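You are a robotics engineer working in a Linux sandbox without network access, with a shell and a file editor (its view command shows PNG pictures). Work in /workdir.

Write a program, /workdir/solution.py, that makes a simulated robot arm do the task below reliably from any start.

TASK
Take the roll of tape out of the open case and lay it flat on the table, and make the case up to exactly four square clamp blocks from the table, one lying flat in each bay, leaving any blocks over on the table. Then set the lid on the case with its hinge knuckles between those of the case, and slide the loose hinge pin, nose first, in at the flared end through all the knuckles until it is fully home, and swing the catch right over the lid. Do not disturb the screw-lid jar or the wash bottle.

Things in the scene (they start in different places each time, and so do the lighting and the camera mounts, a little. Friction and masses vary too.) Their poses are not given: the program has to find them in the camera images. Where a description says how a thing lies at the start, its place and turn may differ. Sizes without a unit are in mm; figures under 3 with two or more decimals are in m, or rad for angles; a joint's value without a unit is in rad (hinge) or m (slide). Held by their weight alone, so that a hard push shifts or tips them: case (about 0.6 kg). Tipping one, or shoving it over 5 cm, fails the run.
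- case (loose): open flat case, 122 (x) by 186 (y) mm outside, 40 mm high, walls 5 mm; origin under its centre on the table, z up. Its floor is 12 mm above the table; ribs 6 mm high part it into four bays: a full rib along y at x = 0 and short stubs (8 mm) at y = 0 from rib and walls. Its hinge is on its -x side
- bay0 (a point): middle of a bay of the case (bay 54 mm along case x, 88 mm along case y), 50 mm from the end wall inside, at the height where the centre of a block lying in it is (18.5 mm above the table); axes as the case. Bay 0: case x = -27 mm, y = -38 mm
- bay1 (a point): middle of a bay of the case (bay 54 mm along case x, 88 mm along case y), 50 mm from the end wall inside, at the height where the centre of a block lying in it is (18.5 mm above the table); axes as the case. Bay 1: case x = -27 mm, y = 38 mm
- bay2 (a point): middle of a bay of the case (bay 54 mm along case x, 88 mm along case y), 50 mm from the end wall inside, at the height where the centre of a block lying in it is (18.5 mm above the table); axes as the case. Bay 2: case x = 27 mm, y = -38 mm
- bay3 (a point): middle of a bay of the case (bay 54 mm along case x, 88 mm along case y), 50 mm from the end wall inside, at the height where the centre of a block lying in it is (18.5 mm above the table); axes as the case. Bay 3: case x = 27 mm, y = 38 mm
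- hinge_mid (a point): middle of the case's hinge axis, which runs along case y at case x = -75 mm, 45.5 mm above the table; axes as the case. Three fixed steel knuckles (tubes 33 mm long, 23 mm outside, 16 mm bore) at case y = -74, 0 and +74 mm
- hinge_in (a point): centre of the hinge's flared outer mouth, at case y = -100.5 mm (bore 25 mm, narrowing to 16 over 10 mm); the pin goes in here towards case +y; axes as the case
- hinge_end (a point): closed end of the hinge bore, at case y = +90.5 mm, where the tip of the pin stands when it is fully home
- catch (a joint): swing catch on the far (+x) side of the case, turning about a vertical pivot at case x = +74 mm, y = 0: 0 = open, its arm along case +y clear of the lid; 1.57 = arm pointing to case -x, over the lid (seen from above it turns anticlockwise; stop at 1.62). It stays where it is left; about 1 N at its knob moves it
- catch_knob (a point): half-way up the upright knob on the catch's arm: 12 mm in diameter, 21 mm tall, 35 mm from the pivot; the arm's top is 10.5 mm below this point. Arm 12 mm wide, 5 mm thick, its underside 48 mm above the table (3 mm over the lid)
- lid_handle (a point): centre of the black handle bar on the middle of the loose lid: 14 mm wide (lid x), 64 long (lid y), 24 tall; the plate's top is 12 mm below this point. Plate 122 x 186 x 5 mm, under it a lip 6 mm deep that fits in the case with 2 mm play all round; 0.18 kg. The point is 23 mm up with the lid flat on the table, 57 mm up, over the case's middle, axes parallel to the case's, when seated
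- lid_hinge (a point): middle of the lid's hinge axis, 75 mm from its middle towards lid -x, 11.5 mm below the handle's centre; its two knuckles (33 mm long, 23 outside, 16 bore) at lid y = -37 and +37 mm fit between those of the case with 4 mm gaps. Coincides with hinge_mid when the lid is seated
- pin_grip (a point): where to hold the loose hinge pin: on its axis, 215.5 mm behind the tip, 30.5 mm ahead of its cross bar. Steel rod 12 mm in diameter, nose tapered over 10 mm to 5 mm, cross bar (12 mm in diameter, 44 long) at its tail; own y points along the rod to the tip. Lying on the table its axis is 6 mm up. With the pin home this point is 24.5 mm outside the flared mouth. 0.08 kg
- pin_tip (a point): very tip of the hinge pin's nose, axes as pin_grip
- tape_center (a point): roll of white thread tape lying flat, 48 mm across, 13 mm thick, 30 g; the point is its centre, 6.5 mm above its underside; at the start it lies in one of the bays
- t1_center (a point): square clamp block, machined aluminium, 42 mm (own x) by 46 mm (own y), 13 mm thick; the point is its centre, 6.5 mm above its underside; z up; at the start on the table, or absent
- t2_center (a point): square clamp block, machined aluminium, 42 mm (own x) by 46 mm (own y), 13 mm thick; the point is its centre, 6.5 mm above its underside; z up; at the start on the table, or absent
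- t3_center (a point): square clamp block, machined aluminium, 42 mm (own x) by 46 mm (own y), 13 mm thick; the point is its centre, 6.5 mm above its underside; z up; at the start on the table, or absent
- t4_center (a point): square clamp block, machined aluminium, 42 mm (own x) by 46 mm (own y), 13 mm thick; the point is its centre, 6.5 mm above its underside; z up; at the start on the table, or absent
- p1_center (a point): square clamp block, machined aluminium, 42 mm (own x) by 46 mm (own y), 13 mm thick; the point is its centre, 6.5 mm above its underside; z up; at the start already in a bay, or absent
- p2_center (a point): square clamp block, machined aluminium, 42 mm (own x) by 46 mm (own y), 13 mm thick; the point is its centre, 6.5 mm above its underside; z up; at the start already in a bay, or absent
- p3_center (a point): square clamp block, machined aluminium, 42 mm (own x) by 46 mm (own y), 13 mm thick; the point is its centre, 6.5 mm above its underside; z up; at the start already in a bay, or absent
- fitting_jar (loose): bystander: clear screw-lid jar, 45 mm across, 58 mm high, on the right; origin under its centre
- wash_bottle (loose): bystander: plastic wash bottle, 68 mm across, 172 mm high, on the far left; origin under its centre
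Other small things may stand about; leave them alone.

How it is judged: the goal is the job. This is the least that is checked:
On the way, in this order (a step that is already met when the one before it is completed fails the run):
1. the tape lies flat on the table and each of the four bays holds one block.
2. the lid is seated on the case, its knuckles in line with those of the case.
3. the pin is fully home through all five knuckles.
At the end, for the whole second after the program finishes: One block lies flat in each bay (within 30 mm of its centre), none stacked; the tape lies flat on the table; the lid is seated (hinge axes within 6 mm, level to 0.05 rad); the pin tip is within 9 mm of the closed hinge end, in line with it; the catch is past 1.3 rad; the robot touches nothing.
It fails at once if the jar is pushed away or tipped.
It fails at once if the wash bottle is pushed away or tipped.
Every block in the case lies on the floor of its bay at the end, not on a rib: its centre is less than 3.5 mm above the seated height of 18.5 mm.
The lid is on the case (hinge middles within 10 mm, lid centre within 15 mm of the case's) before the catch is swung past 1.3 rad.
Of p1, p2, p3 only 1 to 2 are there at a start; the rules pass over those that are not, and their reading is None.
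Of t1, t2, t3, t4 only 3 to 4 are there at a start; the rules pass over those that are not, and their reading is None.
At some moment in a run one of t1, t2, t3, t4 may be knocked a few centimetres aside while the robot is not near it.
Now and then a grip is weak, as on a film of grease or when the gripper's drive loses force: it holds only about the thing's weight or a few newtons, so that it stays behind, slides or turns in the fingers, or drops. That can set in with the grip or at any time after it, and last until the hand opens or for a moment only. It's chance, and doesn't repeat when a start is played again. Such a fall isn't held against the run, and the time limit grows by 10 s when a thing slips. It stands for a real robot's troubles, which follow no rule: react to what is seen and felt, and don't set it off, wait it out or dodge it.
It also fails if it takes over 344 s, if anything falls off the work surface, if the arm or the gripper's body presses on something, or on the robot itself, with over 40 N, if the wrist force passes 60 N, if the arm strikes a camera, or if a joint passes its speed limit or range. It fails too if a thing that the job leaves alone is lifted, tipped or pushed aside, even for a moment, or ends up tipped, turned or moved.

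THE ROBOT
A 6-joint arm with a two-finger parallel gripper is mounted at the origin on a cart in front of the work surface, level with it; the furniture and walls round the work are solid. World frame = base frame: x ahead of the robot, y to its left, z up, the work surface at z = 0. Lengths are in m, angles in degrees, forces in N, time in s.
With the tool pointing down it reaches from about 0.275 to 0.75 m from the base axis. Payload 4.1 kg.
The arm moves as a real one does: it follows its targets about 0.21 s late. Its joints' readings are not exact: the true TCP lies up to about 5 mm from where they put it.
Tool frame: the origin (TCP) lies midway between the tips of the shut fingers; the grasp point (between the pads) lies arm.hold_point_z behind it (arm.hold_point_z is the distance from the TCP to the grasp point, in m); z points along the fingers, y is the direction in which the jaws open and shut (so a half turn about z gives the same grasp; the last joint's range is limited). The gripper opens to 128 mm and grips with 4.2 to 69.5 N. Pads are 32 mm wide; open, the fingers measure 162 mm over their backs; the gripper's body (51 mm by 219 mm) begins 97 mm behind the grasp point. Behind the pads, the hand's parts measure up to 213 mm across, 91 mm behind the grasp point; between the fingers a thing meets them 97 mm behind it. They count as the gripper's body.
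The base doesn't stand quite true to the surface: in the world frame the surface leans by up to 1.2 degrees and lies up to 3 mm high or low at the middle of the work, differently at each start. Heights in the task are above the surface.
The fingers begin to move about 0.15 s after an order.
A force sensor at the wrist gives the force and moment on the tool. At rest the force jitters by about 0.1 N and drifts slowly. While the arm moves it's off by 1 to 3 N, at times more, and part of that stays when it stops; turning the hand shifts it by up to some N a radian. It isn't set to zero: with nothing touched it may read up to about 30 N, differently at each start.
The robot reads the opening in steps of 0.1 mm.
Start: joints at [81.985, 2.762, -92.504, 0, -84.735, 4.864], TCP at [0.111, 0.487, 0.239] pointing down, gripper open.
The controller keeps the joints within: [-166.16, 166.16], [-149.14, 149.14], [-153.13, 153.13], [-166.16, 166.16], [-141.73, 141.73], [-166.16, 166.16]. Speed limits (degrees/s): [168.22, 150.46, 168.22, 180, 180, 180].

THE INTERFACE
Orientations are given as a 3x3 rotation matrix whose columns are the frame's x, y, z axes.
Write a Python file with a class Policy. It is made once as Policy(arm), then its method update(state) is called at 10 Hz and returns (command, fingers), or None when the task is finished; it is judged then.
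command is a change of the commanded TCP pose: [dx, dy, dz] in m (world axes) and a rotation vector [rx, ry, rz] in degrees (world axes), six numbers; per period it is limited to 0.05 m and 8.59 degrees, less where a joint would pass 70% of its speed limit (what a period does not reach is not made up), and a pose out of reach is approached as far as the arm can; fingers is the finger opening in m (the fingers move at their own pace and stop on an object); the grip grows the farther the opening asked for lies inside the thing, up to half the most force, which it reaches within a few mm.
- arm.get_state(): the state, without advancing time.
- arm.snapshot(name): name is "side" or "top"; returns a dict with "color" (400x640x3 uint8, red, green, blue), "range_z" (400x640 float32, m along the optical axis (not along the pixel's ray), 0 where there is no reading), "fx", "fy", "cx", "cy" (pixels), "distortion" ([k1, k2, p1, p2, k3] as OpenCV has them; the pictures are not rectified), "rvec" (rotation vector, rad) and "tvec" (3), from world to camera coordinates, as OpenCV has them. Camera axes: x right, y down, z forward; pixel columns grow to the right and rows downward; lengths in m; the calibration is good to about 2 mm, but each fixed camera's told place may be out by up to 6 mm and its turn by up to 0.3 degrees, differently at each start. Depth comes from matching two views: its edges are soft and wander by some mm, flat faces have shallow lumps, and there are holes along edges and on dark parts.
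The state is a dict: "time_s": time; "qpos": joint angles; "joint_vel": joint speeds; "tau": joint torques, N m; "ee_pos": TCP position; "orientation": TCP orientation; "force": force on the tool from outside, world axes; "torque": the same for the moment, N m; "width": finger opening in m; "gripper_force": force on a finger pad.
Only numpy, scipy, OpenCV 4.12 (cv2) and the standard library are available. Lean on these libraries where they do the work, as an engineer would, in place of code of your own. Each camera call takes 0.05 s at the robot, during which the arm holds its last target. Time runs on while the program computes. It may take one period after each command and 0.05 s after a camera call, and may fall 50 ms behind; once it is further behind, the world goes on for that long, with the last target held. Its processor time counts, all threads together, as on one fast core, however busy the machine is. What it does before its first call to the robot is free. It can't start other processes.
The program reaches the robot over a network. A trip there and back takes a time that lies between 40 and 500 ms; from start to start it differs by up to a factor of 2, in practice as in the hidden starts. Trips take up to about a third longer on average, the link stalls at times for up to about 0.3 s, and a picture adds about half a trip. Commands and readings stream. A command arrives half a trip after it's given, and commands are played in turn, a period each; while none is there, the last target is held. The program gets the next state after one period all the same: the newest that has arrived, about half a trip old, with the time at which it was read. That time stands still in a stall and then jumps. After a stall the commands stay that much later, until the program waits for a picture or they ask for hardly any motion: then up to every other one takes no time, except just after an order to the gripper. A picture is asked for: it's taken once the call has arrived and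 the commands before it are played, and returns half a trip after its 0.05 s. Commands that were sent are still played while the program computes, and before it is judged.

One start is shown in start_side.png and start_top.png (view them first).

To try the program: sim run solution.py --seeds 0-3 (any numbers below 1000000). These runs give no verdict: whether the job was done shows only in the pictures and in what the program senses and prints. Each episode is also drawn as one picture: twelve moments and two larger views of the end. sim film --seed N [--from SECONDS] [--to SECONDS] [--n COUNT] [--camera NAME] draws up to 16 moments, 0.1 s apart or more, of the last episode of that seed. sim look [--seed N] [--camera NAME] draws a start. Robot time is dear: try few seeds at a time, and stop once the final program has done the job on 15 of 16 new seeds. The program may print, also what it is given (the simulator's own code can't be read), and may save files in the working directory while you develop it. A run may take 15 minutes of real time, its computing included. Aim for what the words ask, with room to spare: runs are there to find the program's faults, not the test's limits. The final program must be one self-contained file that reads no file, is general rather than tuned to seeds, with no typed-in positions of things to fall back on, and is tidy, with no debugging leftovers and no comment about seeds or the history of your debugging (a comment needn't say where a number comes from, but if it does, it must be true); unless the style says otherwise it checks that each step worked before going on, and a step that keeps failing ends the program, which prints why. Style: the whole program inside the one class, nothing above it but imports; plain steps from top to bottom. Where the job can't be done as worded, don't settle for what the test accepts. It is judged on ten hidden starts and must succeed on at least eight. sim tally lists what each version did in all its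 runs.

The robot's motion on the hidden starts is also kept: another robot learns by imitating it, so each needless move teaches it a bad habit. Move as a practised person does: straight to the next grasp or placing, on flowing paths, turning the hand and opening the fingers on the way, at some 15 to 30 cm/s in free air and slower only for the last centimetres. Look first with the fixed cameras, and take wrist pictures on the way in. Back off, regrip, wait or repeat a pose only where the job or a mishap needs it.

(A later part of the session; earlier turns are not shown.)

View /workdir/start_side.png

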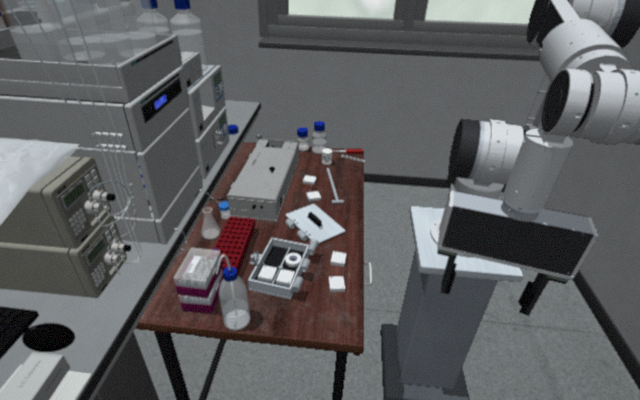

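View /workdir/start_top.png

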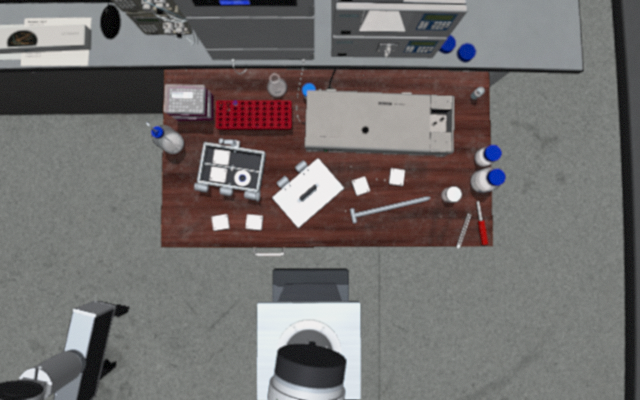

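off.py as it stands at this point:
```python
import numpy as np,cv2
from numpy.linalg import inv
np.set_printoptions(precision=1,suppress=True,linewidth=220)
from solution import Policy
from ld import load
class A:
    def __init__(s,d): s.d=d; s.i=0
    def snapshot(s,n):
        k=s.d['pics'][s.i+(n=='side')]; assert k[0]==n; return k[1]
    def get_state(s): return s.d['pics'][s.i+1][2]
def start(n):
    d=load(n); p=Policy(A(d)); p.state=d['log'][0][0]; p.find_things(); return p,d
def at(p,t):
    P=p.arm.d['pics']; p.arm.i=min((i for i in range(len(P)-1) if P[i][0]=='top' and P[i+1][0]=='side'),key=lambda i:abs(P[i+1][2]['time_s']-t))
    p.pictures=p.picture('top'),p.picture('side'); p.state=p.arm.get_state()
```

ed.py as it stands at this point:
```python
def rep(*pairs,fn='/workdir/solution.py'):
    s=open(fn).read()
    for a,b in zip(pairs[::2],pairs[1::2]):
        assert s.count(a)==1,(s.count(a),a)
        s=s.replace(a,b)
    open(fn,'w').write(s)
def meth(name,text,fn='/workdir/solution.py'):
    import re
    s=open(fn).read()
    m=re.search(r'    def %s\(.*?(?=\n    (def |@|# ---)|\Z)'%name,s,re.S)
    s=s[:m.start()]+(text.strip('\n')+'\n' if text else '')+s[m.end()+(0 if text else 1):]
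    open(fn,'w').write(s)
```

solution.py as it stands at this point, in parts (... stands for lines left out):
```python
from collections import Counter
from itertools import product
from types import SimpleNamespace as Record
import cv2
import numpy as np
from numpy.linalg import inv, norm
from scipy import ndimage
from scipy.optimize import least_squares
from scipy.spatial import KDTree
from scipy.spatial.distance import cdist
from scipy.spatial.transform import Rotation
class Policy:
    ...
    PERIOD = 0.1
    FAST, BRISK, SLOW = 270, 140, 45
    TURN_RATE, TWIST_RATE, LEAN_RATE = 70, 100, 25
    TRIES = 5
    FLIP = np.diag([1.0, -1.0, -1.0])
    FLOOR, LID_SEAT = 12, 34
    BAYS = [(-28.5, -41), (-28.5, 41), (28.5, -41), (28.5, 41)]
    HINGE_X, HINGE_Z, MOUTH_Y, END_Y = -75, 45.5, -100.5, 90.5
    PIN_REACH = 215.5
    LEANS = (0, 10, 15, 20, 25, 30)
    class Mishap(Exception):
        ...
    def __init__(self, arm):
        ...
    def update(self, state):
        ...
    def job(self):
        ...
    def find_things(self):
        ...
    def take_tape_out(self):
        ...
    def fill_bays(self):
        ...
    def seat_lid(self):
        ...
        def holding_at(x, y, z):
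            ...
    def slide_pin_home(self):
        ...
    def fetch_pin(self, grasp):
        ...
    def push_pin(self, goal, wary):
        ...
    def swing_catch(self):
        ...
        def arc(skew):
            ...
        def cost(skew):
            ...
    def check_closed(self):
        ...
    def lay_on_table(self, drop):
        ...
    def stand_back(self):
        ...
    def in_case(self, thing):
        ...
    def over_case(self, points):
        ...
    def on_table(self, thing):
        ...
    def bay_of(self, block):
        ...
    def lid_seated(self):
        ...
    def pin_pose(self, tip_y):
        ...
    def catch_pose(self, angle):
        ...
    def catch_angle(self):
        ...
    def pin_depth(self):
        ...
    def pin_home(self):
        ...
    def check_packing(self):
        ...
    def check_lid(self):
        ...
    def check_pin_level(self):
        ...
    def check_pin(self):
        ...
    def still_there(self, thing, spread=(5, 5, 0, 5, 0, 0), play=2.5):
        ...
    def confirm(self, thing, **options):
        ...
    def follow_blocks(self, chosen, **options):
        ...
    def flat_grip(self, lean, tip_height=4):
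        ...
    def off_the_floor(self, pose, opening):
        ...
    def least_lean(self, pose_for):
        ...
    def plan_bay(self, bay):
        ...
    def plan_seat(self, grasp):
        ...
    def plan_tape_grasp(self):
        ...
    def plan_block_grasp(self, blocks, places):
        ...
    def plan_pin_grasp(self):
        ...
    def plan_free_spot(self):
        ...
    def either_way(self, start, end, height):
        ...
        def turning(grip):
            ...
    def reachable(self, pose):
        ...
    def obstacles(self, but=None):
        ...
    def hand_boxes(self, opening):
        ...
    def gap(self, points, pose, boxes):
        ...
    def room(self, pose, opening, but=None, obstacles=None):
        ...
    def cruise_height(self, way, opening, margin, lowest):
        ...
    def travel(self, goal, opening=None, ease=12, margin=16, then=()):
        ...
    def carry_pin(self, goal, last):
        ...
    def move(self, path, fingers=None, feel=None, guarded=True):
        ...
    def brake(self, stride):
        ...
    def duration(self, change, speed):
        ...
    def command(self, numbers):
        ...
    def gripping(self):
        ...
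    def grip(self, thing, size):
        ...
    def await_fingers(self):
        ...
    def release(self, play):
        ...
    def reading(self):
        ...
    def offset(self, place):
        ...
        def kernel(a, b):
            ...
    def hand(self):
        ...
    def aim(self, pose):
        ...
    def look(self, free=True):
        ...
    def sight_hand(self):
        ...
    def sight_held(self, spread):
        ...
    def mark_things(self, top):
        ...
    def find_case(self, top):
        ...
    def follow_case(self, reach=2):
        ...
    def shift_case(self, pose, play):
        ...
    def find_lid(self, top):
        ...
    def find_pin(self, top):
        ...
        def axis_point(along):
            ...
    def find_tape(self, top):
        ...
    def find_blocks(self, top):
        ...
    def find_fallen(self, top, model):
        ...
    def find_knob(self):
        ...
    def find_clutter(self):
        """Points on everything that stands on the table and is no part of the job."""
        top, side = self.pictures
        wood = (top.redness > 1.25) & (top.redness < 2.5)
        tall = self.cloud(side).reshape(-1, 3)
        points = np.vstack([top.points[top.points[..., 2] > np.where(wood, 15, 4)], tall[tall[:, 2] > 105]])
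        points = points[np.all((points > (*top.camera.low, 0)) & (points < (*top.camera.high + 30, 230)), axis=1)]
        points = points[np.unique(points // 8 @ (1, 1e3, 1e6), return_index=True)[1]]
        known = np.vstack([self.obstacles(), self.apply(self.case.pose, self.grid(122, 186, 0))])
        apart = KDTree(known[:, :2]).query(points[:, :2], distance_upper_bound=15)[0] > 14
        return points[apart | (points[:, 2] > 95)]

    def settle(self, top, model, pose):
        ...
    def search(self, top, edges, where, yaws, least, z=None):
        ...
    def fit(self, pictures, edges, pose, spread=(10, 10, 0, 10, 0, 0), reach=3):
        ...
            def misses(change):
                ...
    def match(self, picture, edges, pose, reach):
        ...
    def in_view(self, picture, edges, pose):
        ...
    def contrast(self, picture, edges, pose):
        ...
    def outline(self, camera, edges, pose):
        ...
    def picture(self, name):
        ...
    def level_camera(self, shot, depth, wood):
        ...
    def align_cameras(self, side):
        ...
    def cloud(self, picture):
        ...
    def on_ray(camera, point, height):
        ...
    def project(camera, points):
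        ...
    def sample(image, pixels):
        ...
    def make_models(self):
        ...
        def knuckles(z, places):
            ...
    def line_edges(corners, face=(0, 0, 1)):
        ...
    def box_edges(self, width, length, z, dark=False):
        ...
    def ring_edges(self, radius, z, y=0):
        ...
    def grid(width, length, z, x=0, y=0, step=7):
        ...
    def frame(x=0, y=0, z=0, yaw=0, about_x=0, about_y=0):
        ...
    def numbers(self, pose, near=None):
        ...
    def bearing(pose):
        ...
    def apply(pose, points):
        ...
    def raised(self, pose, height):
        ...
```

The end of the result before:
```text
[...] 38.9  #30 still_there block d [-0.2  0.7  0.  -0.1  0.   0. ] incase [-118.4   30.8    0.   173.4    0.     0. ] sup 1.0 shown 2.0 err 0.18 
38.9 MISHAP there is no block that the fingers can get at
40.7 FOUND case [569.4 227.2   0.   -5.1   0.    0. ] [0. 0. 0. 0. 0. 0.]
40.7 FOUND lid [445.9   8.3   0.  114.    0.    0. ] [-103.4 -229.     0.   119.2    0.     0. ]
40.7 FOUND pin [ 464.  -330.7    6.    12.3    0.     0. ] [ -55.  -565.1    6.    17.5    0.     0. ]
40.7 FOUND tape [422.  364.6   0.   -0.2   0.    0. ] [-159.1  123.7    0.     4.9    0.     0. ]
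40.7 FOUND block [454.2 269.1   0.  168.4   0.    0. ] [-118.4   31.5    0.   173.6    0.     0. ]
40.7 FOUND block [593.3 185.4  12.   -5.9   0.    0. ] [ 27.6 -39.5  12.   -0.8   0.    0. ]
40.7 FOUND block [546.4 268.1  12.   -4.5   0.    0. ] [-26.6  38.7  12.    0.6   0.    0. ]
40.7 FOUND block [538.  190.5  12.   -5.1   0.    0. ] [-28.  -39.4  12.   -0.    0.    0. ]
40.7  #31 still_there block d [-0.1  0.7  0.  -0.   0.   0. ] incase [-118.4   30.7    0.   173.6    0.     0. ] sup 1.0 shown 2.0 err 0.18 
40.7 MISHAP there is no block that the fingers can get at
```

```bash
cd /workdir && cat > t14.py <<'P'
from off import *
p,d=start(300); b=p.blocks[1]
print([p.numbers(p.plan_bay(x)[1]) for x in p.BAYS])
c=p.clutter[np.linalg.norm(p.clutter[:,:2]-b.pose[:2,3],axis=1)<170]; print(len(c),c[:40])
r=d['pics'][0][1]; im=cv2.resize(r['color'][100:330,100:520,::-1],None,fx=3,fy=3)
for u,q in zip((p.project(p.cameras['top'],p.clutter*(1,1,0))-100+.5)*3,p.clutter): cv2.circle(im,tuple(u.astype(int)),1,(0,255,0) if q[2]<95 else (255,0,255))
cv2.imwrite('m.png',im)
P
python3 t14.py
```

View /workdir/m.png

```text
[array([0., 0., 4., 0., 0., 0.]), array([0., 0., 4., 0., 0., 0.]), array([0., 0., 4., 0., 0., 0.]), array([0., 0., 4., 0., 0., 0.])]
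12 [[448.1 223.5   4.9]
 [438.6 229.8   4.1]
 [444.9 229.7   5.4]
 [451.2 229.7   5.9]
 [576.  334.7   4.7]
 [604.8 331.6   6.8]
 [495.8 342.8   4.5]
 [517.9 342.4   7.7]
 [524.4 339.7   6. ]
 [605.2 342.    4.1]
 [511.7 346.1   5.3]
 [501.7 344.5  10.6]]
```

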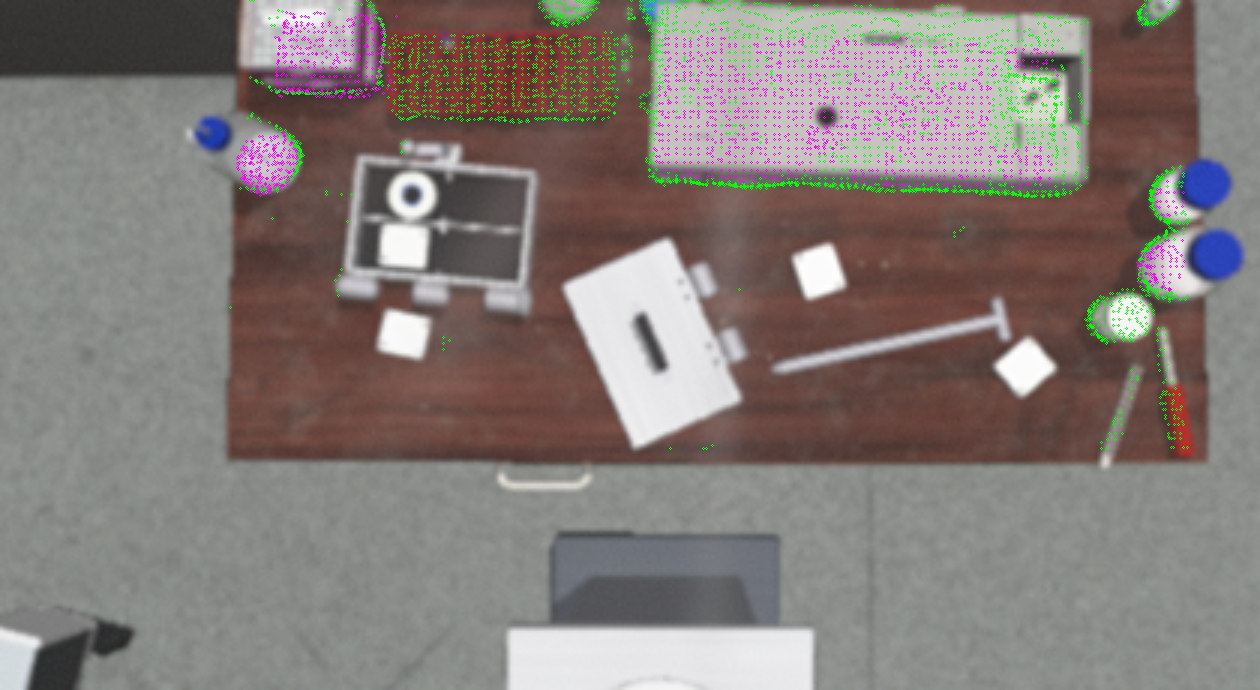

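```bash
cd /workdir && cat > t15.py <<'P'
from off import *
import sys
from scipy.cluster.hierarchy import fclusterdata
from scipy.spatial import KDTree
from scipy.sparse.csgraph import connected_components
ims=[]
for n in sys.argv[1:]:
    p,d=start(n); top=p.pictures[0]; C=p.clutter
    t=KDTree(C[:,:2]); k,lab=connected_components(t.sparse_distance_matrix(t,14))
    u=p.project(top.camera,C); red=p.sample(top.redness,u); g=p.sample(top.grey,u)
    b=p.project(top.camera,np.c_[top.camera.bare,0*top.camera.bare[:,0]])
    print(n,'wood red %.2f grey %d'%(np.median(p.sample(top.redness,b)),np.median(p.sample(top.grey,b))),end=': ')
    for i in range(k):
        m=lab==i; x,y,_=C[m].mean(0)
        if x<610 and -450<y<400 and m.sum()<60: print('(%d,%d n%d z%d r%.2f g%d)'%(x,y,m.sum(),C[m,2].max(),np.median(red[m]),g[m].max()),end=' ')
    print()
    r=d['pics'][0][1]; im=cv2.resize(r['color'][125:275,130:510,::-1],None,fx=1.5,fy=1.5)
    for u,q in zip((p.project(p.cameras['top'],C*(1,1,0))-(130,125)+.5)*1.5,C): cv2.circle(im,tuple(u.astype(int)),1,(0,255,0) if q[2]<15 else (255,0,255))
    ims.append(im)
while len(ims)%3: ims.append(ims[0]*0)
cv2.imwrite('m.png',np.vstack([np.hstack(ims[i:i+3]) for i in range(0,len(ims),3)]))
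P
OMP_NUM_THREADS=1 python3 t15.py $(seq 0 18) 101 103 104 105 106 205 300
```

```text
0 wood red 1.52 grey 61: (478,254 n1 z8 r1.24 g65) 
1 wood red 1.56 grey 58: 
2 wood red 1.57 grey 60: (549,393 n5 z6 r1.18 g91) (583,388 n1 z5 r1.15 g95) 
3 wood red 1.53 grey 60: (480,313 n2 z5 r1.21 g99) 
4 wood red 1.56 grey 69: (596,389 n4 z19 r1.15 g137) 
5 wood red 1.60 grey 65: (603,367 n4 z18 r1.16 g151) 
6 wood red 1.46 grey 64: (535,357 n3 z6 r1.17 g81) (581,355 n1 z7 r1.24 g61) (607,354 n1 z4 r1.16 g85) (478,363 n3 z8 r1.24 g84) 
7 wood red 1.58 grey 54: 
8 wood red 1.61 grey 67: (444,305 n1 z4 r1.22 g103) 
9 wood red 1.57 grey 62: (593,345 n8 z19 r1.16 g129) (430,392 n3 z11 r1.21 g96) 
10 wood red 1.46 grey 68: (556,327 n1 z4 r1.21 g65) (531,330 n3 z16 r1.22 g79) 
11 wood red 1.56 grey 56: (597,324 n1 z5 r1.20 g85) (553,331 n1 z7 r1.13 g56) (578,329 n2 z5 r1.20 g47) (534,337 n1 z5 r1.22 g40) (487,344 n1 z7 r1.13 g118) 
12 wood red 1.55 grey 61: (579,388 n1 z4 r1.13 g95) (604,386 n3 z6 r1.17 g94) 
13 wood red 1.38 grey 68: (424,-313 n1 z4 r1.22 g65) (341,-199 n2 z5 r1.23 g74) (567,-176 n3 z4 r1.24 g74) (571,-149 n3 z5 r1.20 g80) (560,-95 n2 z4 r1.19 g76) (565,-56 n1 z4 r1.16 g75) (560,5 n4 z5 r1.24 g74) (587,343 n1 z4 r1.07 g93) (518,349 n3 z6 r1.18 g84) (549,346 n3 z5 r1.05 g95) (571,346 n1 z4 r1.19 g67) (483,355 n5 z11 r1.11 g116) 
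14 wood red 1.56 grey 63: 
15 wood red 1.46 grey 77: (581,394 n5 z6 r1.19 g102) 
16 wood red 1.56 grey 65: (516,-128 n2 z4 r1.23 g86) (584,349 n7 z22 r1.17 g118) 
17 wood red 1.48 grey 58: (553,-44 n1 z4 r1.25 g63) (603,350 n2 z10 r1.24 g63) (528,354 n2 z7 r1.23 g54) (477,359 n2 z11 r1.20 g90) 
18 wood red 1.56 grey 57: (502,395 n1 z6 r1.25 g79) 
101 wood red 1.57 grey 63: (416,-412 n5 z5 r1.24 g110) 
103 wood red 1.54 grey 67: (534,327 n1 z4 r1.21 g62) 
104 wood red 1.51 grey 63: (410,-408 n1 z4 r1.25 g76) (607,335 n7 z19 r1.12 g126) (557,391 n4 z6 r1.12 g120) (511,398 n2 z5 r1.14 g91) 
105 wood red 1.55 grey 65: (498,379 n1 z4 r1.04 g146) 
106 wood red 1.53 grey 57: (515,306 n3 z10 r1.11 g85) (584,304 n2 z4 r1.18 g52) 
205 wood red 1.54 grey 51: (504,259 n2 z5 r1.21 g74) 
300 wood red 1.41 grey 72: (564,-317 n4 z5 r1.24 g82) (502,-83 n1 z4 r1.22 g93) (336,-49 n3 z4 r1.19 g83) (335,-11 n1 z4 r1.24 g71) (445,228 n4 z5 r1.21 g92) (575,334 n1 z4 r1.17 g85) (604,336 n2 z6 r1.20 g92) (510,343 n5 z10 r1.22 g92) (606,358 n2 z4 r1.25 g84)
```

```bash
cd /workdir && python3 - <<'P'
from ed import *
rep('''        return points[apart | (points[:, 2] > 95)]
''','''        points = points[apart | (points[:, 2] > 95)]
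        # A low speck is only a stain in the wood on a lump in the depth.
        company = KDTree(points[:, :2]).query_ball_point(points[:, :2], 28, return_length=True)
        return points[(company > 11) | (points[:, 2] > 25)]
''')
P
OMP_NUM_THREADS=1 python3 t15.py $(seq 0 18) 101 103 104 105 106 205 300 | grep "("; OMP_NUM_THREADS=1 python3 t15.py 300 13 11 104 9 205 >/dev/null
cat > t16.py <<'P'
from off import *
import sys
for n in sys.argv[1:]:
    p,d=start(n); out=[]; p.tape=None
    for b in filter(p.on_table,p.blocks):
        try: g=p.plan_block_grasp([b],[p.plan_bay(p.BAYS[3])]); out.append(round(p.room(g.pose,g.opening,b)))
        except p.Mishap: out.append('NONE')
    g=p.plan_pin_grasp(); print(n,out,'pin',g.along,g.opening)
P
OMP_NUM_THREADS=1 python3 t16.py $(seq 0 18) 101 103 104 105 106 205 300
```

View /workdir/m.png

```text
5 wood red 1.60 grey 65: (607,370 n1 z5 r1.24 g88) 
0 [18, 25, 110] pin 0 36
1 [7, 21, 4, 22] pin 0 36
2 [15, 8, 6, 45] pin 0 36
3 [28, 36, 31, 29] pin 0 36
4 [21, 6, 6] pin 0 36
5 [10, 23, 19, 12] pin 0 36
6 [14, 20, 35] pin 0 36
7 [36, 33, 28, 29] pin 0 36
8 [16, 4, 39, 14] pin 0 36
9 [14, 12, 14] pin 0 36
10 [36, 6, 15] pin 0 36
11 [21, 19, 38] pin 0 36
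12 [51, 51, 7] pin 0 36
13 [7, 17, 19, 34] pin 0 36
14 [19, 29, 29] pin 0 36
15 [21, 13, 43, 13] pin 0 36
16 [10, 11, 14, 11] pin 0 36
17 [21, 34, 7] pin 0 36
18 [69, 13, 5] pin 0 36
101 [50, 35, 41, 47] pin 0 36
103 [16, 38, 33, 26] pin 0 36
104 [12, 52, 18, 36] pin 0 36
105 [43, 18, 14] pin 0 36
106 [20, 21, 37, 32] pin 0 36
205 [20, 20, 10] pin 0 36
300 [15, 11, 55] pin 0 36
```

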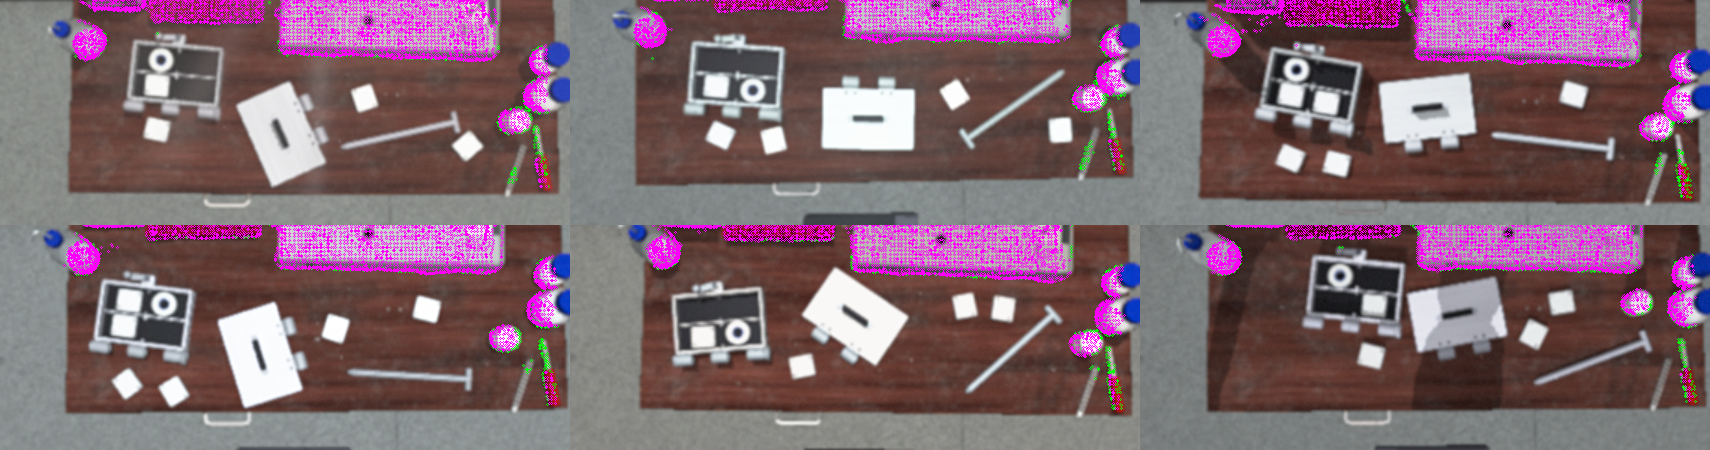

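```bash
cd /workdir && python3 - <<'P'
from ed import *
rep('''        points = np.vstack([top.points[top.points[..., 2] > np.where(wood, 15, 4)], tall[tall[:, 2] > 105]])
''','''        thin = (cv2.morphologyEx(top.grey, cv2.MORPH_TOPHAT, np.ones((7, 7))) > 25) & (top.redness < 1.2)
        points = np.vstack([top.points[top.points[..., 2] > np.where(wood, 15, 4)], tall[tall[:, 2] > 105],
                            np.maximum(top.points[thin], (-np.inf, -np.inf, 4))])
''','''"""Points on everything that stands on the table and is no part of the job."""''',
'''"""Points on everything that is no part of the job. Thin tools show by their brightness alone."""''')
P
OMP_NUM_THREADS=1 python3 t15.py $(seq 0 18) 101 103 104 105 106 205 300 | grep "("; OMP_NUM_THREADS=1 python3 t15.py 300 13 11 104 9 205 1 8 18 >/dev/null; OMP_NUM_THREADS=1 python3 t16.py $(seq 0 18) 101 103 104 105 106 205 300 | tr '\n' ';'
```

View /workdir/m.png

```text
2 wood red 1.57 grey 60: (606,386 n1 z4 r1.18 g88) 
5 wood red 1.60 grey 65: (607,370 n1 z5 r1.24 g88) 
0 [18, 25, 110] pin 0 36;1 [7, 21, 4, 22] pin 0 36;2 [15, 8, 6, 45] pin 0 36;3 [28, 36, 31, 29] pin 0 36;4 [21, 6, 6] pin 0 36;5 [10, 23, 19, 12] pin 0 36;6 [14, 20, 35] pin 0 36;7 [36, 33, 28, 29] pin 0 36;8 [16, 4, 39, 14] pin 0 36;9 [14, 12, 14] pin 0 36;10 [36, 6, 15] pin 0 36;11 [21, 19, 38] pin 0 36;12 [51, 51, 7] pin 0 36;13 [7, 17, 19, 34] pin 0 36;14 [19, 29, 29] pin 0 36;15 [21, 13, 43, 13] pin 0 36;16 [10, 11, 14, 11] pin 0 36;17 [21, 34, 7] pin 0 36;18 [69, 13, 5] pin 0 36;101 [50, 35, 41, 47] pin 0 36;103 [16, 38, 33, 26] pin 0 36;104 [12, 52, 18, 36] pin 0 36;105 [43, 18, 14] pin 0 36;106 [20, 21, 37, 32] pin 0 36;205 [20, 20, 10] pin 0 36;300 [15, 11, 55] pin 0 36;
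```

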